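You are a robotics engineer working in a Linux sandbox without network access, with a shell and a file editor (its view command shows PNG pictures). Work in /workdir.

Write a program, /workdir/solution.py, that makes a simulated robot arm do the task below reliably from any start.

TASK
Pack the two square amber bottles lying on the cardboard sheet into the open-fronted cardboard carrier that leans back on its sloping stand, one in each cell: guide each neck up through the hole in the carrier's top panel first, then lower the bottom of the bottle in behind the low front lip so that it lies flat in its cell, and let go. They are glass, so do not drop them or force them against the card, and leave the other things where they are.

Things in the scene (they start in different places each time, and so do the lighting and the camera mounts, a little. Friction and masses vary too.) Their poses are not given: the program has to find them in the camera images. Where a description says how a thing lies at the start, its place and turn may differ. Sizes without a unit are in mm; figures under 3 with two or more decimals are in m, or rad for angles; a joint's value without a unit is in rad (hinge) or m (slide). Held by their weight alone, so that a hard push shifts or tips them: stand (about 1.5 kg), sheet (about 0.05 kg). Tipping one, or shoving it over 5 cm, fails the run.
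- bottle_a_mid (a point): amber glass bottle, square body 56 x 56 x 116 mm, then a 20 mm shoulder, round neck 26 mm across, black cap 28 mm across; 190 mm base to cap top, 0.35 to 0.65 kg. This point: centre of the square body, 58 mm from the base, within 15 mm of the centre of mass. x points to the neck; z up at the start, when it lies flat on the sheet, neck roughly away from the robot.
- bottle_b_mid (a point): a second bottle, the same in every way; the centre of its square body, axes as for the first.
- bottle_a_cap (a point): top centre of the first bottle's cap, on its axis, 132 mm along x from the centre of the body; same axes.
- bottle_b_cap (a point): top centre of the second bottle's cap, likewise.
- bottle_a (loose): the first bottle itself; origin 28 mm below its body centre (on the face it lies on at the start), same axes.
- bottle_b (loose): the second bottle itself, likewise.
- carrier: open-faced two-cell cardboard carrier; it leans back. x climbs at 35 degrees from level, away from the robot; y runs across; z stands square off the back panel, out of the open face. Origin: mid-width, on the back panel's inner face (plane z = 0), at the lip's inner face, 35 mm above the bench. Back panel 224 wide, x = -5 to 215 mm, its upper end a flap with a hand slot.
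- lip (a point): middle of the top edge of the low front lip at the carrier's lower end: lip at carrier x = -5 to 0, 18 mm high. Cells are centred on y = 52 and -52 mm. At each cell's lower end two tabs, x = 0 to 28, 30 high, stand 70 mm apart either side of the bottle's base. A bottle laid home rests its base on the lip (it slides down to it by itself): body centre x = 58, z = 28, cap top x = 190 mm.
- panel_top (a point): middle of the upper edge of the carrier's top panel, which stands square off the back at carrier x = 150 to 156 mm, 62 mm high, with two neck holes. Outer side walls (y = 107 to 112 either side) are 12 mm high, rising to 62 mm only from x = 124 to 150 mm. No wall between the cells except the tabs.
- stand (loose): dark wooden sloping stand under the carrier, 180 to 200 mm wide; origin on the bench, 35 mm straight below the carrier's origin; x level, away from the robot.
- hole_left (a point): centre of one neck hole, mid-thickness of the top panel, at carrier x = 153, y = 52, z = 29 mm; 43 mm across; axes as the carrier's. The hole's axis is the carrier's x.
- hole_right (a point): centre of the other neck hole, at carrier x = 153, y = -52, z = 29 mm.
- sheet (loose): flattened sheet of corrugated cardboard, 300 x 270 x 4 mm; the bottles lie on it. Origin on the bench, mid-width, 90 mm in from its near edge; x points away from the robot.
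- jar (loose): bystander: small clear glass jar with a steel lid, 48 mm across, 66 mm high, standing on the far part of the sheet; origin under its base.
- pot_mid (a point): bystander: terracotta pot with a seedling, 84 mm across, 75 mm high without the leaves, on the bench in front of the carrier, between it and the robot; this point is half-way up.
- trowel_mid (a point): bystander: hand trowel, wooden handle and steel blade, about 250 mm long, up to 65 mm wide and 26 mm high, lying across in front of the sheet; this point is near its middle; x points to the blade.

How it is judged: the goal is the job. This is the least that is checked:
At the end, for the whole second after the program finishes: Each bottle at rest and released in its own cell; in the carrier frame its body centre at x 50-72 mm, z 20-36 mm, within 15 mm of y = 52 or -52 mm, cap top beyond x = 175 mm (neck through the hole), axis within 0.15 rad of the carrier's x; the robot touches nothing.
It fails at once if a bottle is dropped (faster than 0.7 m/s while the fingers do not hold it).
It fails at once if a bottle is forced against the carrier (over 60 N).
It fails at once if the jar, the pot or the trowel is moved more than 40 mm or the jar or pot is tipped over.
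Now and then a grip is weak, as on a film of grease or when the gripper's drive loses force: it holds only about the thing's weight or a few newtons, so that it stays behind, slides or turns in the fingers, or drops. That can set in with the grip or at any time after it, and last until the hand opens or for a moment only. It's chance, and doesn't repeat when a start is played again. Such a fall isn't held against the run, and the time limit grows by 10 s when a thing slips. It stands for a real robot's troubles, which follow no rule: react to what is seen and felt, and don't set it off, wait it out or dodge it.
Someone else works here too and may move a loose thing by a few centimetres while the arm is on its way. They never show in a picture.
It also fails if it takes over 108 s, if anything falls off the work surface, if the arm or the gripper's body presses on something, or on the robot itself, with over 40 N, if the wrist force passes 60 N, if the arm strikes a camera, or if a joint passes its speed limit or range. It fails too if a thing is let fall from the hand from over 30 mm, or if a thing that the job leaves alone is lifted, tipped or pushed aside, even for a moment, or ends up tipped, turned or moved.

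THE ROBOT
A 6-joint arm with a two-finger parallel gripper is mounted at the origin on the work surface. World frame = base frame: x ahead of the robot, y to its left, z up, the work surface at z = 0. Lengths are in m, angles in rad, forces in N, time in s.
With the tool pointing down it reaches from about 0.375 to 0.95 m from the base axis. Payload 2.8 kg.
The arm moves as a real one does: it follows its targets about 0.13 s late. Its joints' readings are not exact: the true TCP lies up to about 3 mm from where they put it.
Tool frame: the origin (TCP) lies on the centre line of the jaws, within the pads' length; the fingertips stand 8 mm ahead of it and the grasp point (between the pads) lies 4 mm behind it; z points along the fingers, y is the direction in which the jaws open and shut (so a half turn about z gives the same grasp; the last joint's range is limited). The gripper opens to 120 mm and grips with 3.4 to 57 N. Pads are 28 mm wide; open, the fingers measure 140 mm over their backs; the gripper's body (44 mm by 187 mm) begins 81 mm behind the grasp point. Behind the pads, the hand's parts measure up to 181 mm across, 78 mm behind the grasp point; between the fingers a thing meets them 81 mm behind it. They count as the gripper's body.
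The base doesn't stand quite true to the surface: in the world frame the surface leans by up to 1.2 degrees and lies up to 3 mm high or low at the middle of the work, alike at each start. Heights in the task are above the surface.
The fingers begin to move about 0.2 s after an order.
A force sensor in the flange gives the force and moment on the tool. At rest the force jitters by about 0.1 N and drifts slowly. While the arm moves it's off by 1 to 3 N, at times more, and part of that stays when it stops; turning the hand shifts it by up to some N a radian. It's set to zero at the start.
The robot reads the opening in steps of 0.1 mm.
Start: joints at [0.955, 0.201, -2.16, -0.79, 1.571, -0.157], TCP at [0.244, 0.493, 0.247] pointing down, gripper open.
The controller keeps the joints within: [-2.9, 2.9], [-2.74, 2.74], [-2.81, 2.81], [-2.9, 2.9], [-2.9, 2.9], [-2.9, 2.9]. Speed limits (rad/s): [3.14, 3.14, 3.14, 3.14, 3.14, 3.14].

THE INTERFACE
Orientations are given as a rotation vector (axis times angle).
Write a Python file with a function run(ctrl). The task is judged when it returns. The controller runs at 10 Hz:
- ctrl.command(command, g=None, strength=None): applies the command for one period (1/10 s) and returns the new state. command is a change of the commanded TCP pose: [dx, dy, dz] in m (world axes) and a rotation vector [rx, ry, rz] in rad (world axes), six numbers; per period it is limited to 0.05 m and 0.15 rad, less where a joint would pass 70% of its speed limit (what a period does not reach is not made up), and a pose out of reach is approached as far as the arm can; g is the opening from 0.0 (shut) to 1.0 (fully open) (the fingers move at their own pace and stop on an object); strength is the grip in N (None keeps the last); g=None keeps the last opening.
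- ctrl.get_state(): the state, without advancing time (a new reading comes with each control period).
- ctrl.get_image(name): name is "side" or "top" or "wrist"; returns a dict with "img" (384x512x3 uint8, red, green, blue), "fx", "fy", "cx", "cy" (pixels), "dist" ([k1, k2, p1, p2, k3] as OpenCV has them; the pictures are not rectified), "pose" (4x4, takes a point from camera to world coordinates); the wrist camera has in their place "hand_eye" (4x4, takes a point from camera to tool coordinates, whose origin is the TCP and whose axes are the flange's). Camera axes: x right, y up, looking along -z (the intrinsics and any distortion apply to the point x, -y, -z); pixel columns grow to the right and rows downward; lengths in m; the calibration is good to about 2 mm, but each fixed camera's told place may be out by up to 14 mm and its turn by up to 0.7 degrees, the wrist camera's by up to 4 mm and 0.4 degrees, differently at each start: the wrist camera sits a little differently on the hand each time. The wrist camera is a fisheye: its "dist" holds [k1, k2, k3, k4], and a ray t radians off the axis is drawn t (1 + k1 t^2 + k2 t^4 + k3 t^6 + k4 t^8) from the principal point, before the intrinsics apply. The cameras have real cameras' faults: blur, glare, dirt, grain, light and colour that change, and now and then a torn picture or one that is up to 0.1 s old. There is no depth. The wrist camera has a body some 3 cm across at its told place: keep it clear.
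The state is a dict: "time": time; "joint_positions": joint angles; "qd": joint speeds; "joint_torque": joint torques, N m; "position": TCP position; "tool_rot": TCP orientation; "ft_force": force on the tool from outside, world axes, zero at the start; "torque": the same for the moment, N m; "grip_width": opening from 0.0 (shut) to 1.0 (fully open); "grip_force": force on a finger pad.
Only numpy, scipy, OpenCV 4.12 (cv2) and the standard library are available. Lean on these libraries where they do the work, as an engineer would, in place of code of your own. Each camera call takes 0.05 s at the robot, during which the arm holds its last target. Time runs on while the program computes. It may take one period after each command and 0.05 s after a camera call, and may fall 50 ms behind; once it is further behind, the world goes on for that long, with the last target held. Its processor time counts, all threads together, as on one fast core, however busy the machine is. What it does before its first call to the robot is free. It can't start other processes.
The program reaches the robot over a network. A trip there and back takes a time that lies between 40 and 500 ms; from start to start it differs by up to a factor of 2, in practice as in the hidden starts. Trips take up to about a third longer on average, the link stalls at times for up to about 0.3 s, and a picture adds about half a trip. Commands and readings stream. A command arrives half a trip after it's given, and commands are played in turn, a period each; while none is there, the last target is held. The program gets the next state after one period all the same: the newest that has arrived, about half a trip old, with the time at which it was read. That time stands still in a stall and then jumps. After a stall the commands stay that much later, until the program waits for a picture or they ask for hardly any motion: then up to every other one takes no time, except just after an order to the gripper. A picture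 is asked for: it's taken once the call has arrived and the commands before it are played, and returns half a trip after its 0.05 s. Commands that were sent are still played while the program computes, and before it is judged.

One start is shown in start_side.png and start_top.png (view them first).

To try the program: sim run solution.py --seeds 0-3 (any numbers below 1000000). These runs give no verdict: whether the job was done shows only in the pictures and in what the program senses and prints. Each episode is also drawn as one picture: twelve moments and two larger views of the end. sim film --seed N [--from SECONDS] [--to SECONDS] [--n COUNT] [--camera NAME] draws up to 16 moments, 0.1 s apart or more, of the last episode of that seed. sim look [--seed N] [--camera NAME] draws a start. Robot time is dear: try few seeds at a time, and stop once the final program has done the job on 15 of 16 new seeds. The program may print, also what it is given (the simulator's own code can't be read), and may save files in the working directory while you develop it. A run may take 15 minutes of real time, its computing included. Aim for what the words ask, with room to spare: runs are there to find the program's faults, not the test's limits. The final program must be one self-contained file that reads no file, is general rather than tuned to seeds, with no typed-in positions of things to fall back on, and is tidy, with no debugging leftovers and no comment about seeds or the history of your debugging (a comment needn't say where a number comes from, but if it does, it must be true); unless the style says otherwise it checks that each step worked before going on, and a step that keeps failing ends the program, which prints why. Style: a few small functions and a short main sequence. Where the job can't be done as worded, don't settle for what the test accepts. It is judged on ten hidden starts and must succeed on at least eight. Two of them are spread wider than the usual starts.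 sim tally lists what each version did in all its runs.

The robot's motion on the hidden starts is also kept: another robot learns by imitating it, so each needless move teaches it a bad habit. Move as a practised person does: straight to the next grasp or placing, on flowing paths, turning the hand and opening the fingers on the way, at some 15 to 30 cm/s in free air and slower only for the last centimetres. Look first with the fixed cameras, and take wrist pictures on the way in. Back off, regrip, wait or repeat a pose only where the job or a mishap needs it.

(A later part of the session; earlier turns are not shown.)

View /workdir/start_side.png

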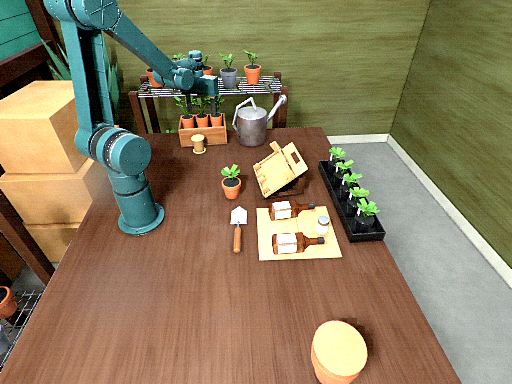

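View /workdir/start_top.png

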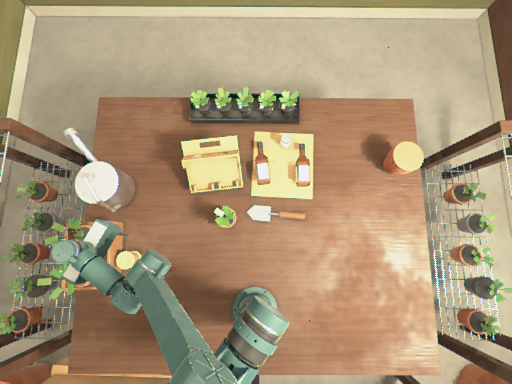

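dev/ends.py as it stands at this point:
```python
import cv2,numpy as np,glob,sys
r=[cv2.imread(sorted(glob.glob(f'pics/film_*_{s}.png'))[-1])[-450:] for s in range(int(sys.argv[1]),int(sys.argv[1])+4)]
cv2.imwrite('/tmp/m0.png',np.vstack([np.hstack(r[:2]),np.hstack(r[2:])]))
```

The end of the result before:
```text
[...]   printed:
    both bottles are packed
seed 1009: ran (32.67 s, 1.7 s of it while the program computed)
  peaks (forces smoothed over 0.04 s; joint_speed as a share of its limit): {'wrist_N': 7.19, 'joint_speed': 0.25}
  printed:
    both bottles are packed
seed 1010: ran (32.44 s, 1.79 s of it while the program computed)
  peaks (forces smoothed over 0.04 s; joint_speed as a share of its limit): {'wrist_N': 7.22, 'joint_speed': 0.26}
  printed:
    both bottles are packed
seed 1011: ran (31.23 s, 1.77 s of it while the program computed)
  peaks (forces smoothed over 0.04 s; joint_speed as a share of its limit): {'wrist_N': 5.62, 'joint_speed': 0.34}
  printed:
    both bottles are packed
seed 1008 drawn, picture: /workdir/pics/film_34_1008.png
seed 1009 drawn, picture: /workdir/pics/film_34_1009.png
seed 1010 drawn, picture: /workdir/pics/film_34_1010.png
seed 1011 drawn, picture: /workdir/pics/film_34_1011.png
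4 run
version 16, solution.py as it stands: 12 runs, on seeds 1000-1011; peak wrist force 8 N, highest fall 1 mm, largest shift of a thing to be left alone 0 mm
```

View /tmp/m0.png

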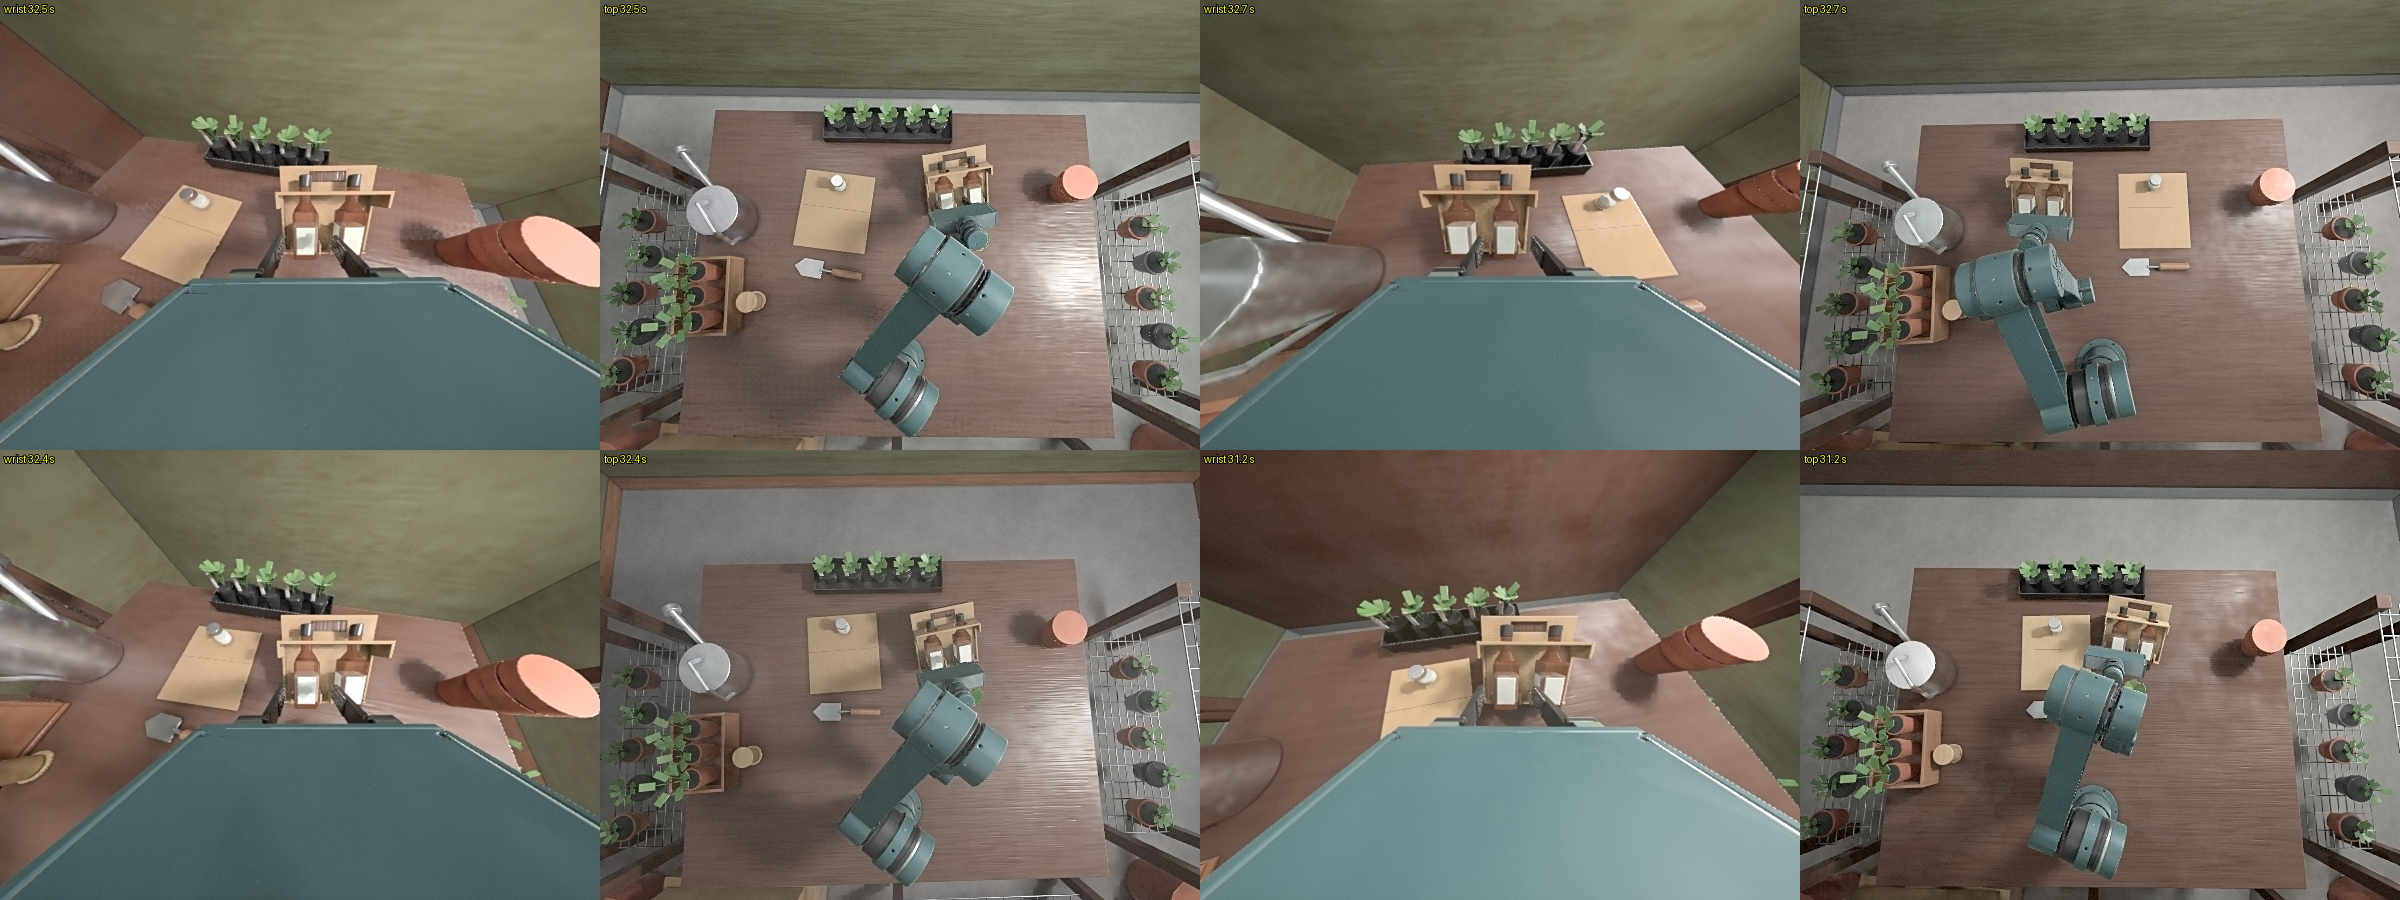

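```bash
cd /workdir && sim run solution.py --seeds 1012-1015; python3 dev/ends.py 1012; sim tally
```

View /tmp/m0.png

```bash
cd /workdir && sed -n 1,420p solution.py
```

```bash
cd /workdir && sed -n '421,$p' solution.py
```

```text
seed 1012: ran (31.36 s, 1.72 s of it while the program computed)
  peaks (forces smoothed over 0.04 s; joint_speed as a share of its limit): {'wrist_N': 6.24, 'joint_speed': 0.33}
  printed:
    both bottles are packed
seed 1013: ran (31.78 s, 1.74 s of it while the program computed)
  peaks (forces smoothed over 0.04 s; joint_speed as a share of its limit): {'wrist_N': 6.43, 'joint_speed': 0.34}
  printed:
    both bottles are packed
seed 1014: ran (30.99 s, 1.76 s of it while the program computed)
  peaks (forces smoothed over 0.04 s; joint_speed as a share of its limit): {'wrist_N': 7.92, 'joint_speed': 0.24}
  printed:
    both bottles are packed
seed 1015: ran (31.67 s, 1.72 s of it while the program computed)
  peaks (forces smoothed over 0.04 s; joint_speed as a share of its limit): {'wrist_N': 7.49, 'joint_speed': 0.33}
  printed:
    both bottles are packed
seed 1012 drawn, picture: /workdir/pics/film_38_1012.png
seed 1013 drawn, picture: /workdir/pics/film_38_1013.png
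seed 1014 drawn, picture: /workdir/pics/film_38_1014.png
seed 1015 drawn, picture: /workdir/pics/film_38_1015.png
4 run
versions 1-4: 11 runs
version 5, dev/cur.py: 1 runs, on seeds 6; peak wrist force 7 N, highest fall 1 mm, largest shift of a thing to be left alone 0 mm
version 6, dev/cur.py: 1 runs, on seeds 0; peak wrist force 6 N, highest fall 63 mm, largest shift of a thing to be left alone 10 mm
version 7, dev/cur.py: 1 runs, on seeds 10; peak wrist force 24 N, highest fall 110 mm, largest shift of a thing to be left alone 32 mm
version 8, dev/cur.py: 1 runs, on seeds 0; peak wrist force 9 N, highest fall 1 mm, largest shift of a thing to be left alone 0 mm
version 9, dev/cur.py: 1 runs, on seeds 11; peak wrist force 42 N, highest fall 0 mm, largest shift of a thing to be left alone 0 mm
version 10, dev/cur.py: 1 runs, on seeds 12; peak wrist force 10 N, highest fall 39 mm, largest shift of a thing to be left alone 3 mm
version 11, dev/cur.py: 1 runs, on seeds 11; peak wrist force 61 N, highest fall 15 mm, largest shift of a thing to be left alone 11 mm
version 12, dev/cur.py: 1 runs, on seeds 13; peak wrist force 5 N, highest fall 1 mm, largest shift of a thing to be left alone 0 mm
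version 13, dev/cur.py: 1 runs, on seeds 11; peak wrist force 62 N, highest fall 20 mm, largest shift of a thing to be left alone 0 mm
version 14, dev/cur.py: 1 runs, on seeds 14; peak wrist force 17 N, highest fall 51 mm, largest shift of a thing to be left alone 5 mm
version 15, dev/cur.py: 1 runs, on seeds 11; peak wrist force 6 N, highest fall 15 mm, largest shift of a thing to be left alone 6 mm
version 16, solution.py as it stands: 16 runs, on seeds 1000-1015; peak wrist force 8 N, highest fall 1 mm, largest shift of a thing to be left alone 0 mm
```

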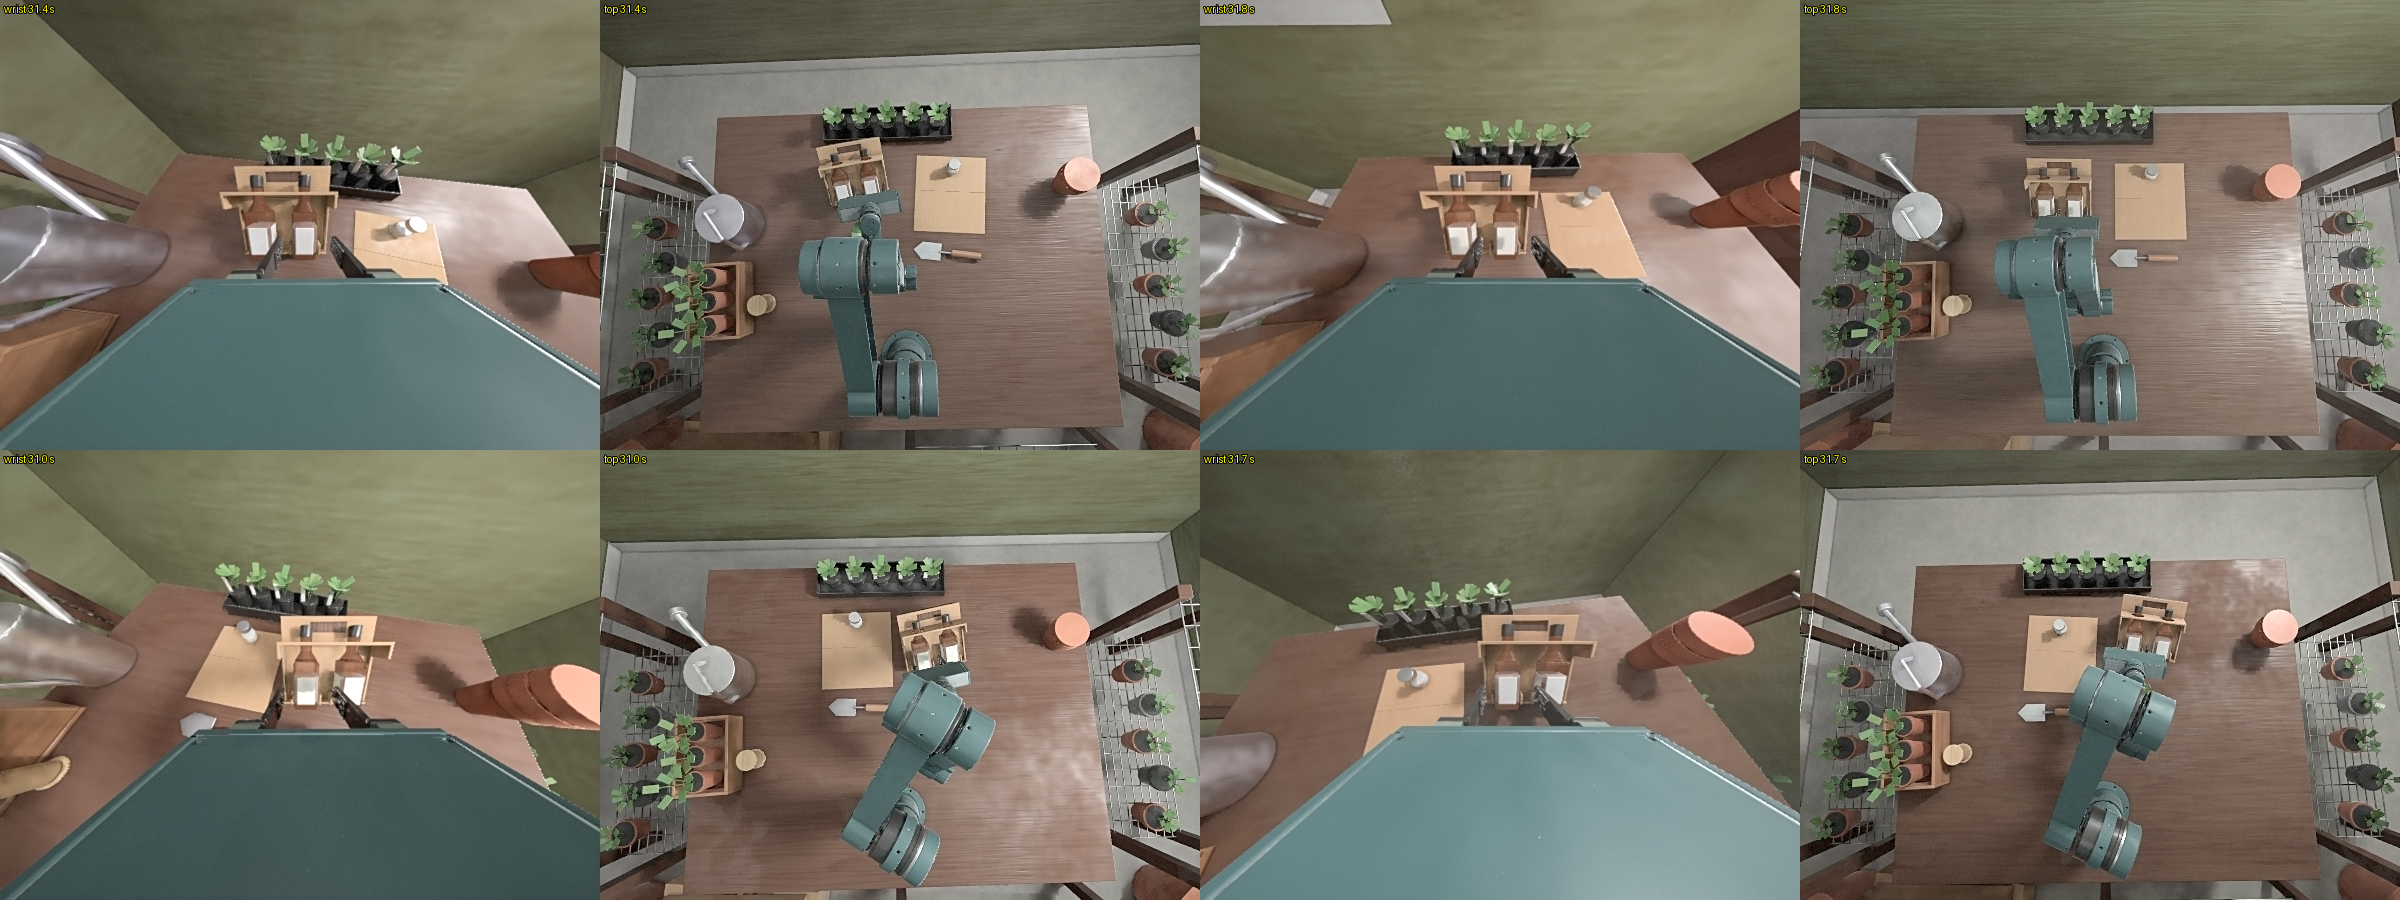

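```text
"""Pack two square bottles, neck first, into a leaning two-cell carrier.

Things are found by fitting edge models to the pictures: roughly with a fixed camera, exactly
with the wrist camera. The held bottle and the carrier are measured in one and the same wrist
picture, so the errors of the camera's mount and of the arm largely cancel at the hole.

A frame is a 4x4 matrix. The hand frame is the tool frame turned over: x towards the wrist
camera (and the bottle's neck), z up the fingers. A bottle's frame is at its body's centre.
"""
from types import SimpleNamespace

import cv2
import numpy as np
from numpy.linalg import inv, norm
from scipy.spatial.transform import Rotation

cv2.setNumThreads(1)

MM = 1e-3
X, Y, Z = np.eye(3)
FLIP = np.diag([1.0, -1.0, -1.0, 1.0])

PERIOD = 0.1
WORK_X, WORK_Y = (0.38, 0.74), 0.47     # the part of the bench that is searched
START_PLACE, START_YAW = (0.244, 0.493, 0.247), 1.112   # the robot's own start pose
FULL_OPENING, PICK_OPENING, RELEASE_OPENING, REPICK_OPENING = 120 * MM, 108 * MM, 84 * MM, 74 * MM
FIRM_GRIP, SOFT_GRIP = 45.0, 8.0
TURN_SPEED = 0.7
BUTT_MOMENT = 0.38      # N m at the flange; about 1.5 N on the cap

SLOPE, CARRIER_HEIGHT = np.radians(35), 35 * MM
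CELL_Y, HOLE_X, HOLE_Z = 52 * MM, 153 * MM, 29 * MM
BODY_WIDTH, CAP_REACH, LYING_HEIGHT = 56 * MM, 132 * MM, 32 * MM
POT_RADIUS, POT_HEIGHT = 42 * MM, 75 * MM
CLEAR_HEIGHT = 0.235    # at which a held bottle passes over everything
GRASP = MM * np.array([10, 0, -4])      # TCP in the bottle's frame: pads near the centre of mass

# The way in: (how far the cap's top is past the hole's centre, degrees by which the neck dips
# against the back panel, speed). The bottle starts nearly level to keep its base above the pot,
# and dips until its base is past the lip.
ENTRY = (-22 * MM, 27, 0.09)
WAY_IN = [(-8 * MM, 22, 0.025), (6 * MM, 17, 0.03), (48 * MM, 11, 0.055), (39.5 * MM, 0, 0.025)]

SURE, LIKELY, PLAUSIBLE, FAINT = 0.55, 0.42, 0.33, 0.26     # shares of a model's edges found in a picture
TRIES = 6


class Mishap(Exception):
    """A step did not work."""


class Blocked(Mishap):
    """A move met resistance and was taken back."""


# ---------------------------------------------------------------- frames

def pose(place=(0, 0, 0), yaw=0.0, pitch=0.0, roll=0.0):
    """A frame; positive pitch raises its x axis."""
    frame = np.eye(4)
    frame[:3, :3] = Rotation.from_euler("ZYX", [yaw, -pitch, roll]).as_matrix()
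    frame[:3, 3] = place
    return frame


def coords(frame):
    """x, y, z, yaw, pitch, roll."""
    return np.r_[frame[:3, 3], Rotation.from_matrix(frame[:3, :3]).as_euler("ZYX") * [1, -1, 1]]


def hand_coords(frame):
    """Like coords, with the yaw unwound into the range of the last joint."""
    x, y, z, yaw, pitch, roll = coords(frame)
    neutral = np.arctan2(y, x) - 0.18       # the arm's plane passes to the right of the hand
    yaw = neutral + np.clip((yaw - neutral + np.pi) % (2 * np.pi) - np.pi, -2.78, 2.78)
    return np.array([x, y, z, yaw, pitch, roll])


def nudged(frame, shift=(0, 0, 0), turn=(0, 0, 0)):
    """The frame shifted, and turned about its own origin, along world axes."""
    out = frame.copy()
    out[:3, :3] = cv2.Rodrigues(np.asarray(turn, float))[0] @ frame[:3, :3]
    out[:3, 3] += shift
    return out


def difference(to, start):
    return np.r_[to[:3, 3] - start[:3, 3], Rotation.from_matrix(to[:3, :3] @ start[:3, :3].T).as_rotvec()]


def at_height(frame, height):
    return nudged(frame, (height - frame[2, 3]) * Z)


def apart(a, b):
    """Distance between two frames, seen from above."""
    return norm(a[:2, 3] - b[:2, 3])


def transform(frame, points):
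    return points @ frame[:3, :3].T + frame[:3, 3]


def unit(vectors):
    return vectors / norm(vectors, axis=-1, keepdims=True)


# ---------------------------------------------------------------- shapes

def mirrored(*boxes):
    return [box for x, y, z in boxes for box in ((x, y, z), (x, (-y[1], -y[0]), z))]


PANEL = MM * np.array([((150, 156), (-112, 112), (0, 62))])
CARRIER = np.r_[PANEL, MM * np.array([
    ((-5, 180), (-112, 112), (-5, 0)),              # back panel, below the hand slot
    ((202, 215), (-112, 112), (-5, 0)),             # and above it
    ((-5, 0), (-112, 112), (0, 18)),                # lip
    *mirrored(((180, 202), (42, 112), (-5, 0)),     # beside the slot
              ((0, 124), (107, 112), (0, 12)),      # side walls
              ((124, 150), (107, 112), (0, 62)),
              ((0, 28), (12, 17), (0, 30)),         # tabs
              ((0, 28), (87, 92), (0, 30)))])]
BOTTLE = MM * np.array([((-60, 70), (-30, 30), (-30, 30)), ((70, 134), (-17, 17), (-17, 17))])


def hand_boxes(width):
    finger = ((-0.015, 0.015), (width / 2, width / 2 + 0.012), (-0.008, 0.087))
    return np.array([((-0.02, 0.02), (-0.094, 0.094), (0.087, 0.14)), *mirrored(finger)])


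def line(a, b, step):
    """Evenly spaced rows (point, direction) from a to b."""
    count = max(1, round(norm(b - a) / step))
    share = (np.arange(count)[:, None] + 0.5) / count
    return np.hstack([a + share * (b - a), np.tile(unit(b - a), (count, 1))])


def box_lines(boxes, step):
    return np.vstack([line(*(np.roll([end, u, v], axis) for end in box[axis]), step)
                      for box in boxes for axis in np.flatnonzero(box[:, 1] - box[:, 0] > 10 * MM)
                      for u in box[axis - 2] for v in box[axis - 1]])


CARRIER_LINES = box_lines(CARRIER, 7 * MM)


def cast(boxes, eye, points):
    """Where the rays to the points first hit a box (1 = at the point), and the hit face's axis."""
    cuts = (boxes - eye[:, None]) / ((points - eye)[:, None, :, None] + 1e-12)
    near = np.minimum(cuts[..., 0], cuts[..., 1])
    enter, leave = near.max(2), np.maximum(cuts[..., 0], cuts[..., 1]).min(2)
    enter = np.where((enter < leave) & (enter > 0), enter, np.inf)
    first = np.arange(len(points)), enter.argmin(1)
    return enter[first], near[first].argmax(1)


# An edge model gives, for an eye in the thing's frame: points on its visible edges, a direction
# across the edge at each, and whether the picture brightens (1), darkens (-1) or may do either (0).

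def carrier_edges(eye):
    points, along = CARRIER_LINES[:, :3], CARRIER_LINES[:, 3:]
    across = unit(np.cross(along, points - eye))
    depth_a, face_a = cast(CARRIER, eye, points + 0.2 * MM * across)
    depth_b, face_b = cast(CARRIER, eye, points - 0.2 * MM * across)
    visible = np.minimum(depth_a, depth_b) > 0.99
    keep = visible & ((face_a != face_b) | (np.maximum(depth_a, depth_b) > 1.03))
    return points[keep], across[keep], (1.0 * np.isfinite(depth_a) - np.isfinite(depth_b))[keep]


def bottle_edges(eye):
    """Outline, cap and labels (on all four faces) in mm, as they show in pictures."""
    eye = eye / MM
    bearing, distance = np.arctan2(eye[2], eye[1]), np.hypot(eye[1], eye[2])

    def rim(x, radius, angle):
        return np.array([x, radius * np.cos(bearing + angle), radius * np.sin(bearing + angle)])

    edges = []      # from, to, the brighter side, spacing
    corners = 27.3 * np.array([Y + Z, Y - Z, Z - Y, -Y - Z])
    cap_end = np.pi * (eye[0] > 131)
    for side in (1, -1):
        graze = side * np.arccos(min(1, 14 / distance))
        out = rim(0, 1, graze)
        corner = corners[np.argmax(unit(corners - eye * [0, 1, 1]) @ rim(0, side, np.pi / 2))]
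        edges += [(corner - 54 * X, corner + 54 * X, out, 8),
                  (rim(60, 25.2, graze), rim(77, 13.6, graze), out, 6),
                  (rim(80, 13, graze), rim(105, 13, graze), out, 5),
                  (rim(108, 13.5, graze), rim(130, 13.5, graze), out, 4)]
        for a, b in side * np.array([(0, 0.45), (0.45, 0.9)]):
            edges += [(rim(131, 14, cap_end + a), rim(131, 14, cap_end + b), X, 3),
                      (rim(107, 14, a), rim(107, 14, b), -X, 3)]
    for face, wide in ((Z, Y), (-Z, Y), (Y, Z), (-Y, Z)):
        if unit(eye - 28 * face) @ face > 0.4:
            low, high, half = 28 * face - 42 * X, 28 * face + 24.5 * X, 20 * wide
            base = 27 * face * np.sign(eye[0] + 58) - 57 * X
            edges += [(low - half, high - half, wide, 9), (low + half, high + half, -wide, 9),
                      (low - half, low + half, X, 6), (high - half, high + half, -X, 6),
                      (base - half, base + half, -X, 6)]
    lines = [line(a, b, spacing) for a, b, _, spacing in edges]
    brighter = np.repeat([edge[2] for edge in edges], [len(rows) for rows in lines], axis=0)
    points, along = np.hsplit(np.vstack(lines), 2)
    across = unit(np.cross(along, points - eye))
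    return points * MM, across, np.sign((across * brighter).sum(1))


def pot_edges(eye):
    """The rim, seen from above: its outer edge, and its inner edge against the dark soil."""
    angles = np.linspace(0, 2 * np.pi, 48, endpoint=False)
    out = np.tile(np.c_[np.cos(angles), np.sin(angles), 0 * angles], (2, 1))
    points = out * np.repeat([POT_RADIUS, POT_RADIUS - 6 * MM], 48)[:, None]
    across = unit(np.cross(np.cross(Z, out), points - eye))
    return points, across, np.sign((across * out).sum(1)) * np.repeat([0, 1], 48)


# ---------------------------------------------------------------- seeing

class View:
    """One picture with its camera model. Blockers are (frame, boxes) that hide what is behind."""

    def __init__(self, shot, hand=None, width=0.0):
        self.shot, self.hand = shot, hand
        camera = shot["pose"] if hand is None else hand @ FLIP @ shot["hand_eye"]
        self.eye, self.to_camera = camera[:3, 3], FLIP @ inv(camera)
        self.blockers = [] if hand is None else [(hand, hand_boxes(width))]
        self.image = cv2.GaussianBlur(shot["img"].astype(np.float32), (0, 0), 0.7)
        smooth = cv2.GaussianBlur(self.image, (0, 0), 0.7 if hand is None else 1.1)
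        du, dv = cv2.Sobel(smooth, -1, 1, 0, scale=1 / 8), cv2.Sobel(smooth, -1, 0, 1, scale=1 / 8)
        green = cv2.magnitude(du[..., 1], dv[..., 1])
        self.noise = max(float(np.median(green[60:260:2, 130:380:2])), 0.3)
        uu, uv, vv = (cv2.transform(product, np.full((1, 3), 1 / 3)) for product in (du * du, du * dv, dv * dv))
        green, colour = np.sqrt(green ** 2 + (3 * self.noise) ** 2), uu + vv + (2.5 * self.noise) ** 2
        # Per pixel: the way it brightens, and the direction of any colour edge as a doubled angle.
        self.gradient = cv2.merge([du[..., 1] / green, dv[..., 1] / green, (uu - vv) / colour, 2 * uv / colour])

    def pixels(self, x, y, z):
        """Camera coordinates to pixels; plain numpy, since a scan projects millions of points."""
        k = [float(term) for term in self.shot["dist"]]
        if self.hand is None:
            q = (x * x + y * y) / (z * z)
            scale = (1 + q * (k[0] + q * (k[1] + q * k[4]))) / z
        else:
            radius = np.sqrt(x * x + y * y) + 1e-9
            angle = np.arctan2(radius, z)
            q = angle * angle
            scale = angle * (1 + q * (k[0] + q * (k[1] + q * (k[2] + q * k[3])))) / radius
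        fx, fy, cx, cy = (float(self.shot[key]) for key in ("fx", "fy", "cx", "cy"))
        return x * scale * fx + cx, y * scale * fy + cy

    def project(self, frame, points):
        return np.stack(self.pixels(*transform(self.to_camera @ frame, points).T), -1)

    def directions(self, frame, points, across):
        return unit(self.project(frame, points + 0.1 * MM * across) - self.project(frame, points))

    def edges(self, model, frame, blockers=()):
        points, across, sign = model(transform(inv(frame), self.eye))
        seen = np.ones(len(points), bool)
        for place, boxes in [*self.blockers, *blockers]:
            local = inv(place)
            seen &= cast(boxes, transform(local, self.eye), transform(local @ frame, points))[0] > 1
        return points[seen], across[seen], sign[seen]


def grid(first, second, step):
    """Shifts that cover plus and minus the two given vectors."""
    a, b = (np.linspace(-1, 1, 2 * round(norm(half) / step) + 1)[:, None] * half for half in (first, second))
    return (a[:, None] + b).reshape(-1, 3)


def turned(frame, reach, step, axis=Z):
    return [nudged(frame, turn=axis * angle) for angle in np.linspace(-reach, reach, 2 * round(reach / step) + 1)]


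def scan(view, model, frame, shifts, blockers, count=90):
    """How well the picture's gradients agree with the model's outline at each shift."""
    points, across, sign = view.edges(model, frame, blockers)
    if len(points) < 30:
        return np.zeros(len(shifts))
    # An even sample of the edges, denser on the outline.
    use = np.argsort(np.arange(len(points)) * 0.618 % 1 * np.where(sign, 1, 2.5))[:count]
    du, dv = view.directions(frame, points[use], across[use]).T
    wanted = np.c_[du * sign[use], dv * sign[use], du * du - dv * dv, 2 * du * dv]
    local = transform(view.to_camera @ frame, points[use]).astype(np.float32)
    offsets = (shifts @ view.to_camera[:3, :3].T).astype(np.float32)
    u, v = view.pixels(*(offsets[:, i, None] + local[:, i] for i in range(3)))
    found = cv2.remap(view.gradient, u, v, cv2.INTER_LINEAR).reshape(len(shifts), -1)
    return found @ wanted.ravel().astype(np.float32) / len(use)


def nearest_edges(view, pixels, directions, sign, reach):
    """Offset, polarity and clarity of the picture's edge about `reach` pixels from each point."""
    steps = np.arange(-6, 6.1, 0.5)
    u, v = ((pixels[:, i, None] + directions[:, i, None] * steps).astype(np.float32) for i in (0, 1))
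    profile = cv2.remap(view.image, u, v, cv2.INTER_LINEAR, borderMode=cv2.BORDER_REPLICATE)
    change = profile[:, 2:] - profile[:, :-2]
    rising = np.sign(change.sum(2))
    strength = norm(change, axis=2) / (np.sqrt(3) * view.noise) * np.where(rising * sign[:, None] < 0, 0.25, 1)
    before, middle, after = strength[:, :-2], strength[:, 1:-1], strength[:, 2:]
    crest = (middle >= before) & (middle > after)
    merit = crest * middle / (middle + 6) * np.exp(-0.3 * (steps[2:-2] / reach) ** 2)
    at = np.arange(len(pixels)), merit.argmax(1)
    bend = np.minimum(before[at] - 2 * middle[at] + after[at], -1e-6)
    offset = steps[2:-2][at[1]] + crest[at] * 0.25 * (before[at] - after[at]) / bend
    return offset, rising[:, 1:-1][at], crest[at] * middle[at] ** 2 / (middle[at] ** 2 + 16)


def refine(view, model, start, spread, blockers=()):
    """Pull the model onto the picture's edges; returns (share of the outline found, frame).

    `spread` is how far the start may be off (shift and turn, world axes). A seventh unknown
    takes up bloom, which moves every edge towards its dark side.
    """
    stiffness = np.diag(1 / np.r_[spread, 0.5] ** 2)
    frame, bloom = start, 0.0
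    for index, reach in enumerate((3, 2.5, 2, 1.5, 1.2, 1, 1)):
        if index % 3 == 0:
            points, across, sign = view.edges(model, frame, blockers)
            if np.count_nonzero(sign) < 30:
                return 0.0, start
        pixels, directions = view.project(frame, points), view.directions(frame, points, across)
        offset, rising, clarity = nearest_edges(view, pixels, directions, sign, reach)
        offset += bloom * rising
        weight = clarity / (1 + (offset / (0.6 * reach)) ** 2) * np.where(sign, 1, 0.5)
        moved = [view.project(nudged(frame, tiny[:3], tiny[3:]), points) for tiny in 1e-5 * np.eye(6)]
        jacobian = np.c_[((moved - pixels) * directions).sum(2).T / 1e-5, -rising]
        pull = jacobian.T @ (weight * offset) - stiffness @ np.r_[difference(frame, start), bloom]
        step = np.linalg.solve(jacobian.T @ (jacobian * weight[:, None]) + stiffness, pull)
        frame, bloom = nudged(frame, step[:3], step[3:6]), bloom + step[6]
    return np.average(clarity * np.exp(-0.5 * offset ** 2), weights=np.where(sign, 1, 0.5)), frame


def search(view, model, frames, shifts, spread, count=2, spacing=8 * MM, blockers=()):
    """Scan the frames over the shifts and refine the `count` best places."""
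    scores = np.array([scan(view, model, frame, shifts, blockers) for frame in frames])
    heights, fits = scores.max(0), []
    for _ in range(count):
        peak = heights.argmax()
        start = nudged(frames[scores[:, peak].argmax()], shifts[peak])
        fits.append(refine(view, model, start, spread, blockers))
        heights[norm(shifts - shifts[peak], axis=1) < spacing] = -1
    return fits


def best(fits, away_from=None):
    """The best fit, leaving out those that are really the bottle `away_from`."""
    if away_from is not None:
        fits = [fit for fit in fits if apart(fit[1], away_from) > 0.05]
    return max(fits, key=lambda fit: fit[0], default=(0.0, None))


def track(view, model, guess, tilt=0.02, blockers=()):
    """Find a thing that may have been moved a few centimetres from where it was last seen."""
    spread = [0.01, 0.01, 0.008, tilt, tilt, 0.1]
    fits = search(view, model, turned(guess, 0.3, 0.06), grid(0.068 * X, 0.068 * Y, 4 * MM), spread, 3,
                  blockers=blockers)
    return best([refine(view, model, guess, spread, blockers), *fits])


def survey(robot):
    """Find the carrier and both bottles, the one nearer to it first, with a fixed camera.

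    The scene also keeps the side on which the bottles lie, the spots they were first picked from,
    the held bottle's frame in the hand, and the pot's rim once a mishap makes that matter.
    """
    half_area = grid(np.ptp(WORK_X) / 2 * X, WORK_Y / 2 * Y, 6 * MM)
    flat = [0.01, 0.01, 0.001, 0.001, 0.001, 0.1]

    def middle(side, height, pitch=0.0):
        return pose((np.mean(WORK_X), side * WORK_Y / 2, height), pitch=pitch)

    for camera in ("top", "top", "side"):
        view, fits = robot.look(camera), []
        for side in (-1, 1):
            frames = turned(middle(side, CARRIER_HEIGHT, SLOPE), 0.42, 0.07)
            fits += search(view, carrier_edges, frames, half_area, flat, 1)
        score, carrier = best(fits)
        side = -np.sign(carrier[1, 3])
        fits = search(view, bottle_edges, turned(middle(side, LYING_HEIGHT), 0.6, 0.1), half_area, flat, 5, 0.06)
        _, first = best(fits)
        second_score, second = best(fits, away_from=first)
        if min(score, second_score) > PLAUSIBLE:
            bottles = sorted((first, second), key=lambda frame: side * frame[1, 3])
            return SimpleNamespace(carrier=carrier, bottles=bottles, side=side, spots=[None, None], held=None, pot=None)
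    raise Mishap("the carrier and both bottles were not found in the fixed cameras' pictures")


def measure_hold(view, scene):
    """Update where the bottle sits in the hand; returns how far its cap is from where it was.

    Unless the picture shows a slip, the hold is taken to be close to what the grasp made it.
    """
    hand, before, cap = view.hand, scene.held, CAP_REACH * X
    score, bottle = refine(view, bottle_edges, hand @ before, [0.004, 0.003, 0.0015, 0.012, 0.012, 0.015])
    loose = [0.01, 0.005, 0.01, 0.02, 0.15, 0.03]
    frames = turned(hand @ pose((*before[:2, 3], -0.008)), 1.2, 0.12, hand[:3, 1])
    fits = search(view, bottle_edges, frames, grid(0.036 * hand[:3, 0], 0.02 * hand[:3, 2], 4 * MM), loose)
    _, start = best([*fits, refine(view, bottle_edges, bottle, loose)])
    free_score, free = refine(view, bottle_edges, start, loose)
    slip = max(norm(transform(free, cap) - transform(bottle, cap)), 0.5 * norm(free[:3, 3] - bottle[:3, 3]))
    if slip > 0.003 and free_score > score + (0.01 if slip < 0.015 else 0.06):
        score, bottle = free_score, free
    if score < FAINT:
        raise Mishap("the bottle is not seen in the hand")
    scene.held = inv(hand) @ bottle
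    return norm(transform(scene.held, cap) - transform(before, cap))


def believable(view, scene, frame):
    """Whether a bottle could lie there: not under the carrier, with a grey cap, an amber neck and a pale label."""
    def axis(first, last):
        return np.linspace(first, last, 7)[:, None] * X * MM

    def colour(points):
        u, v = view.project(frame, points).T.astype(np.float32)
        return np.median(cv2.remap(view.image, u, v, cv2.INTER_LINEAR)[:, 0], axis=0)

    x, y, z = transform(inv(scene.carrier) @ frame, axis(-50, 110)).T
    if np.any((x > 0.015) & (abs(y) < 0.115) & (z < 0.005)):
        return False
```

```text
    cap, neck, label = colour(axis(112, 126)), colour(axis(66, 100)), colour(axis(-35, 5))
    amber = neck[0] - neck[2]
    return amber > 10 and abs(cap[0] - cap[2]) < 0.7 * amber and label[2] > neck[2] + 5


def lying(frame):
    """A bottle flat on the bench or the sheet, below the frame and turned like it."""
    return pose((*frame[:2, 3], LYING_HEIGHT), coords(frame)[3])


def find_fallen(view, scene, index):
    """Look for a bottle all round on the bench, leaning on the lip, or lying in the carrier."""
    view.blockers = []      # a bottle half hidden by the hand should score low
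    flat, loose = [0.01, 0.01, 0.008, 0.02, 0.02, 0.15], [0.015, 0.015, 0.02, 0.2, 0.2, 0.15]
    fits, tile = [], grid(0.075 * X, 0.075 * Y, 6 * MM)
    for middle in grid(0.15 * X, 0.15 * Y, 0.15):
        frames = turned(nudged(lying(view.hand @ pose(0.06 * X)), middle), np.pi, 0.11)
        for half in (frames[:29], frames[29:]):
            fits += search(view, bottle_edges, half, tile, flat, 3, 0.02)
    for x, z, dip in ((0.05, 0.028, 0), (0.02, 0.045, 10), (-0.04, 0.052, 18), (-0.09, 0.068, 23)):
        for y in (-0.07, 0.07):
            frame = scene.carrier @ pose((x, y, z), pitch=-np.radians(dip))
            shifts = grid(0.04 * frame[:3, 0], 0.07 * frame[:3, 1], 5 * MM)
            fits += search(view, bottle_edges, turned(frame, 0.8, 0.08, frame[:3, 2]), shifts, loose, 3, 0.02)
    fits = [fit for fit in fits if fit[0] > 0.2 and believable(view, scene, fit[1])]
    fits += [refine(view, bottle_edges, frame, loose) for _, frame in fits]
    return best(fits, away_from=scene.bottles[1 - index])


def find_pot(view, scene):
    """Note where the pot's rim is, if the view shows it. A falling bottle may have shifted it."""
    before = at_height(lying(scene.carrier) @ pose(-0.15 * X), POT_HEIGHT)
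    score, rim = best(search(view, pot_edges, [before], grid(0.08 * X, 0.12 * Y, 3 * MM),
                             [0.005, 0.005, 0.005, 0.02, 0.02, 0.02], 4, 0.015))
    if score > 0.5:
        scene.pot = rim[:3, 3]


# ---------------------------------------------------------------- moving

class Robot:
    def __init__(self, ctrl):
        self.ctrl, self.state = ctrl, ctrl.get_state()
        self.target = pose(START_PLACE, START_YAW)
        self.opening, self.strength = FULL_OPENING, FIRM_GRIP

    @property
    def hand(self):
        return nudged(np.eye(4), self.state["position"], self.state["tool_rot"]) @ FLIP

    @property
    def width(self):
        return self.state["grip_width"] * FULL_OPENING

    @property
    def holding(self):
        return self.opening == 0 and self.width > BODY_WIDTH - 0.008

    def step(self, target):
        change = difference(target, self.target)
        self.state = self.ctrl.command(change, g=self.opening / FULL_OPENING, strength=self.strength)
        self.target = target

    def wait(self, periods):
        for _ in range(periods):
            self.step(self.target)

    def path(self, legs):
        """One target per period through the (frame, speed) legs, corners and ends rounded off."""
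        keys = np.array([hand_coords(self.target)] + [hand_coords(frame) for frame, _ in legs])
        spans = np.diff(keys, axis=0)
        travel = norm(spans[:, :3], axis=1) / [speed for _, speed in legs]
        times = np.r_[0, np.cumsum(np.maximum(travel, norm(spans[:, 3:], axis=1) / TURN_SPEED) + 1e-6)]
        ticks = np.linspace(0, times[-1], int(np.ceil(times[-1] / PERIOD)) + 1)
        window = np.array([1, 2, 3, 2, 1]) / 9
        steps = [np.convolve(np.diff(np.interp(ticks, times, key)), window) for key in keys.T]
        return [pose(point[:3], *point[3:]) for point in keys[0] + np.cumsum(steps, axis=1).T]

    def move(self, legs, limit=20.0, firm=False, feel_cap=False, opening=None):
        """Follow the legs, minding the grip (and its force, if `firm`); a new `opening` is ordered half-way.

        The move is taken back if the force jumps by `limit` or, with `feel_cap`, if the cap butts
        against something. That shows in the moment: the stand slides at a force within the noise.
        """
        path, holding = self.path(legs), self.holding
        trail, felt = [self.target], [np.r_[self.state["ft_force"], self.state["torque"]]]
        for target in path:
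            if opening is not None and len(trail) > len(path) / 2:
                self.opening = opening
            advancing = difference(target, self.target)[:3] @ target[:3, 0] > MM
            self.step(target)
            if holding and not self.holding:
                raise Mishap("the bottle slipped out of the fingers")
            if firm and self.state["grip_force"] < 0.4 * FIRM_GRIP:
                raise Mishap("the grip has gone weak")
            felt.append(np.r_[self.state["ft_force"], self.state["torque"]])
            jump = felt[-1] - np.median(felt[-7:-1], axis=0)
            if norm(jump[:3]) > limit or (feel_cap and advancing and jump[3:] @ target[:3, 1] > BUTT_MOMENT):
                for earlier in reversed(trail):
                    self.step(earlier)
                raise Blocked("the hand met resistance")
            trail.append(target)

    def look(self, camera="wrist", settle=1):
        """Take a picture; a wrist picture after `settle` periods in which the arm catches up."""
        if camera != "wrist":
            return View(self.ctrl.get_image(camera))
        self.wait(settle)
        shot = self.ctrl.get_image(camera)
        self.state = self.ctrl.get_state()
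        lag = norm(difference(self.hand, self.target) * [1, 1, 1, 0.2, 0.2, 0.2])
        if lag > (0.003 if self.holding and settle >= 3 else 0.01):
            self.target = self.hand     # the controller must have cut a command short
        return View(shot, self.hand, self.width)


def cap_at(x, y, z, dip):
    """A bottle's frame in the carrier's, from its cap's top and the dip of its neck in degrees."""
    return pose((x, y, z), pitch=-np.radians(dip)) @ pose(-CAP_REACH * X)


def hand_for(scene, bottle_in_carrier):
    return scene.carrier @ bottle_in_carrier @ inv(scene.held)


def threading(scene, cell, stops):
    """Legs that keep the bottle's axis through the centre of the cell's hole."""
    return [(hand_for(scene, cap_at(HOLE_X, cell, HOLE_Z, dip) @ pose(depth * X)), speed)
            for depth, dip, speed in stops]


def over_cell(scene, y):
    """Where the held bottle clears the whole carrier, even if that has been moved a little."""
    return hand_for(scene, cap_at(0.130, y, 0.102, 32))


def grasp_frame(bottle):
    """The hand around the bottle's body, on whichever face is uppermost."""
    x, y, z, yaw, pitch, roll = hand_coords(bottle)
    roll = (roll + np.pi / 4) % (np.pi / 2) - np.pi / 4
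    return pose((x, y, z), yaw, np.clip(pitch, -0.7, 0.7), np.clip(roll, -0.4, 0.4)) @ pose(GRASP)


def clear_of_pot(hand, pot):
    """Slide a grasp along the bottle's body until the fingers pass the pot's rim, as far as they can."""
    if pot is None:
        return hand
    x, y, _ = transform(inv(hand), pot)
    slides = MM * np.array([0, 12, 22, 32, -12, -24, -36, -46])
    gaps = np.hypot(np.maximum(abs(x - slides) - 0.014, 0), max(abs(y) - REPICK_OPENING / 2 - 0.013, 0)) - POT_RADIUS
    return hand @ pose(slides[np.argmax(np.minimum(gaps, 0.008))] * X)


def way_to(robot, scene, goal):
    """Legs for the empty hand: sideways out of the carrier, or in an arc above everything."""
    here, there = hand_coords(robot.target), hand_coords(goal)
    if norm(transform(inv(scene.carrier), here[:3]) - [0.06, 0, 0.03]) < 0.08:
        out = robot.target @ pose(0.08 * Z)
        aside = out[:3, 3] + scene.side * 0.24 * scene.carrier[:3, 1]
        return [(out, 0.16), (pose(aside, here[3], 0.2), 0.28), (goal, 0.25)]
    middle = unit(unit(here[:2]) + unit(there[:2])) * (norm(here[:2]) + norm(there[:2])) / 2
    near = 0.25 * middle + 0.75 * there[:2]
    return [(pose((*middle, here[2]), (here[3] + there[3]) / 2), 0.3),
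            (pose((*near, min(here[2], 0.21)), there[3]), 0.3), (goal, 0.22)]


# ---------------------------------------------------------------- the job

def approach(robot, scene, index):
    """Bring the open hand above the bottle and measure it from there."""
    guess, first_time = scene.bottles[index], scene.spots[index] is None
    robot.move(way_to(robot, scene, grasp_frame(guess) @ pose(0.09 * Z)),
               opening=PICK_OPENING if first_time else REPICK_OPENING)
    view = robot.look()
    fits = [track(view, bottle_edges, lying(guess), tilt=0.01)]
    if not first_time:      # it may lean on something, but that must fit clearly better
        score, leaning = track(view, bottle_edges, guess, tilt=0.1)
        fits = [fit for fit in [*fits, (score - 0.05, leaning)] if believable(view, scene, fit[1])]
        find_pot(view, scene)
    score, bottle = best(fits)
    if score < PLAUSIBLE:
        raise Mishap("the bottle is not where it was seen")
    scene.bottles[index] = bottle
    return view


def grasp(robot, scene, index, view):
    """Go down around the bottle and close; the carrier is sought in `view` while the fingers move."""
    bottle = scene.bottles[index]
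    if scene.spots[index] is None:
        scene.spots[index] = bottle
    hand = clear_of_pot(grasp_frame(bottle), scene.pot)
    if apart(bottle, scene.spots[index]) < 0.05:
        legs = [(hand @ pose(0.055 * Z), 0.15), (hand @ pose(0.018 * Z), 0.14), (hand, 0.08)]
    else:       # it fell among other things: go slowly enough to stop at a touch
        legs = [(hand @ pose(0.075 * Z), 0.1), (hand, 0.035)]
    robot.move(legs if norm(difference(hand, robot.target)[:3]) > 0.012 else legs[-1:], limit=10)
    robot.opening = 0
    robot.wait(1)
    score, carrier = track(view, carrier_edges, scene.carrier)
    if score > SURE:
        scene.carrier = carrier
    for _ in range(14):
        if robot.state["grip_force"] < 0.6 * FIRM_GRIP:
            robot.wait(1)
    if abs(robot.width - BODY_WIDTH) > 0.004:
        raise Mishap("the fingers did not close on the bottle's body")
    if robot.state["grip_force"] < 0.6 * FIRM_GRIP:
        raise Mishap("the grip is weak")
    x, _, z, _, pitch, _ = coords(inv(robot.hand) @ bottle)
    scene.held = pose((x, 0, z), pitch=pitch)


def carry(robot, scene, cell):
    """Take the bottle from where it lies to above its cell."""
    hand, goal = robot.target, over_cell(scene, cell)
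    bottle = inv(scene.carrier) @ hand @ scene.held
    x, y, z = transform(bottle, CAP_REACH * X)
    if abs(bottle[1, 3]) > 0.17 and abs(y) > 0.13 and hand[:3, 0] @ goal[:3, 0] > 0.7:
        legs = [(nudged(hand, 0.06 * Z), 0.16), (over_cell(scene, np.sign(y) * 0.2), 0.26)]
    elif abs(abs(y) - CELL_Y) < 0.025 and x > 0.145 and z < 0.05:       # it fell with its neck in a hole
        hole, stops = np.sign(y) * CELL_Y, [stop for stop in WAY_IN[-2::-1] if stop[0] < x - HOLE_X]
        legs = [*threading(scene, hole, [(x - HOLE_X, 13, 0.04), *stops, ENTRY]), (over_cell(scene, hole), 0.1)]
    else:                                                               # it lies by the carrier, or askew
        away = 0 if scene.pot is None else -0.012 * np.sign(transform(inv(hand), scene.pot)[1])
        lifted = hand @ pose((-0.012, away, 0.07))
        legs = [(lifted, 0.1), (at_height(lifted, CLEAR_HEIGHT), 0.2), (at_height(goal, CLEAR_HEIGHT), 0.26)]
    robot.move([*legs, (goal, 0.26)], firm=True)


def measure(robot, scene, index, settle):
    """Measure the held bottle and the carrier in one picture; returns how far either has moved."""
    view = robot.look(settle=settle)
    if not robot.holding:
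        raise Mishap("the bottle slipped out of the fingers")
    slip = measure_hold(view, scene)
    x, _, z, _, pitch, _ = coords(scene.held)
    if not (-0.05 < x < 0.01 and z > -0.01 and -0.15 < pitch < 0.2):
        raise Mishap("the bottle has shifted too far in the fingers")
    blockers = [(view.hand @ scene.held, BOTTLE), (scene.bottles[1 - index], BOTTLE)]
    score, carrier = track(view, carrier_edges, scene.carrier, blockers=blockers)
    if score < PLAUSIBLE:
        raise Mishap("the carrier is not seen")
    shift = norm(transform(carrier, HOLE_X * X) - transform(scene.carrier, HOLE_X * X))
    scene.carrier = carrier
    return max(slip, shift)


def line_up(robot, scene, index, cell):
    """Keep the cap before the hole until two pictures in a row agree."""
    for _ in range(3):
        if measure(robot, scene, index, settle=3) < 0.005:
            return
        print("the bottle or the carrier has moved; aiming again")
        robot.move(threading(scene, cell, [ENTRY]), limit=10, firm=True)
    raise Mishap("the bottle does not keep still in the fingers")


def insert(robot, scene, index, cell):
    """Lower the cap past the top panel, pass the neck through the hole and lay the base in."""
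    measure(robot, scene, index, settle=1)
    past_panel = hand_for(scene, cap_at(0.130, cell, 0.088, 31))
    robot.move([(past_panel, 0.12), *threading(scene, cell, [ENTRY])], limit=10, firm=True)
    for _ in range(2):
        line_up(robot, scene, index, cell)
        try:
            robot.move(threading(scene, cell, WAY_IN), feel_cap=True)
            return
        except Blocked:
            print("the bottle met the card and was drawn back")
    raise Mishap("the neck does not go through the hole")


def is_home(scene, index, cell):
    x, y, z, yaw, pitch, _ = coords(inv(scene.carrier) @ scene.bottles[index])
    return 0.05 < x < 0.07 and abs(y - cell) < 0.012 and abs(z - 0.028) < 0.008 and max(abs(yaw), abs(pitch)) < 0.09


def release(robot, scene, index, cell):
    """Let go, and check that the bottle lies in its cell."""
    robot.wait(1)
    robot.opening = RELEASE_OPENING
    view = robot.look(settle=4)
    home = scene.carrier @ pose((0.059, cell, 0.028))
    score, scene.bottles[index] = refine(view, bottle_edges, home, [0.008, 0.006, 0.004, 0.03, 0.04, 0.04],
                                         [(scene.carrier, PANEL)])
    if score < FAINT or not is_home(scene, index, cell):
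        raise Mishap("the bottle does not lie in its cell")


def way_back(robot, scene, goal):
    """Legs that take a possibly dangling bottle up, past the carrier's side and down to the goal."""
    hand, legs = robot.target, [(at_height(goal, CLEAR_HEIGHT - 0.02), 0.25), (goal, 0.15)]
    if abs(transform(inv(scene.carrier), hand[:3, 3])[1]) < 0.19:
        out, beside = nudged(hand, 0.03 * scene.carrier[:3, 2]), over_cell(scene, scene.side * 0.21)
        return [(out, 0.15), (at_height(out, CLEAR_HEIGHT), 0.18), (at_height(beside, CLEAR_HEIGHT), 0.25), *legs]
    return [(at_height(hand, CLEAR_HEIGHT - 0.02), 0.18), *legs]


def put_back(robot, scene, index):
    """Lay a badly held bottle down: at once if it is hardly lifted, else where it first lay.

    It may hang neck down at any angle, so the hand comes down in an arc about the cap, with a soft
    grip in which the bottle turns flat as it lands.
    """
    hand, along, arc = robot.target, scene.held[0, 3], []
    just_lifted = norm(difference(hand, scene.bottles[index])[:3]) < 0.07 and hand[2, 2] > 0.99
    spot = scene.bottles[index] if just_lifted else scene.spots[index] @ pose(-0.012 * X)
    down = grasp_frame(spot) @ pose(-(along + GRASP[0]) * X)
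    if not just_lifted:
        arc = [down @ pose((CAP_REACH + along) * np.array([1 - np.cos(angle), 0, np.sin(angle)]) - 0.008 * Z)
               for angle in np.radians([80, 60, 40, 20])]
        robot.move(way_back(robot, scene, nudged(arc[0], 0.04 * Z)))
    robot.strength = SOFT_GRIP
    robot.move([(frame, 0.09) for frame in arc] + [(down, 0.06)], limit=28)
    robot.wait(2)
    scene.bottles[index] = spot


def look_around(robot, scene, index):
    """Search for a lost bottle from above, from up to three places."""
    start, fits = robot.target, []
    legs = [(start @ pose(0.07 * Z), 0.15)] if start[2, 3] < 0.15 else []
    for aside in (0, 0.13, -0.13):
        place = start[:2, 3] + [-0.1, aside * scene.side]
        place *= max(1, 0.4 / norm(place))
        robot.move([*legs, (pose((*place, CLEAR_HEIGHT), coords(scene.carrier)[3]), 0.22)])
        legs, view = [], robot.look(settle=2)
        score, carrier = track(view, carrier_edges, scene.carrier)
        if score > SURE:
            scene.carrier = carrier
        find_pot(view, scene)
        fits.append(find_fallen(view, scene, index))
        if fits[-1][0] > SURE:
            break
    score, bottle = best(fits)
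    if score < LIKELY:
        raise Mishap("the bottle cannot be found")
    return bottle


def recover(robot, scene, index):
    """Free the hand and find the bottle again. Returns the view if it was seen from close by."""
    if robot.holding and scene.held is not None:
        put_back(robot, scene, index)
    robot.opening, robot.strength, scene.held = REPICK_OPENING, FIRM_GRIP, None
    robot.wait(4)
    last = scene.bottles[index]
    if apart(robot.target, last) < 0.12 and last[2, 2] > 0.99:
        view = robot.look()
        score, bottle = track(view, bottle_edges, last, tilt=0.01)
        if score > LIKELY and believable(view, scene, bottle):
            scene.bottles[index] = bottle
            return view
    scene.bottles[index] = look_around(robot, scene, index)
    return None


def pack(robot, scene, index, cell):
    """Pack one bottle, starting afresh from wherever it is after each mishap."""
    for attempt in range(TRIES):
        try:
            view = recover(robot, scene, index) if attempt else None
            if is_home(scene, index, cell):
                return
            grasp(robot, scene, index, view or approach(robot, scene, index))
            carry(robot, scene, cell)
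            insert(robot, scene, index, cell)
            release(robot, scene, index, cell)
            return
        except Mishap as trouble:
            print(f"bottle {index + 1}, try {attempt + 1}: {trouble}")
    raise Mishap(f"bottle {index + 1} could not be packed in {TRIES} tries")


def run(ctrl):
    robot = Robot(ctrl)
    try:
        scene = survey(robot)
        pack(robot, scene, 0, -scene.side * CELL_Y)     # the far cell first: no bottle passes over another
        pack(robot, scene, 1, scene.side * CELL_Y)
        robot.move([(robot.target @ pose(0.08 * Z), 0.16)])
        print("both bottles are packed")
    except Mishap as trouble:
        print(f"giving up: {trouble}")
```

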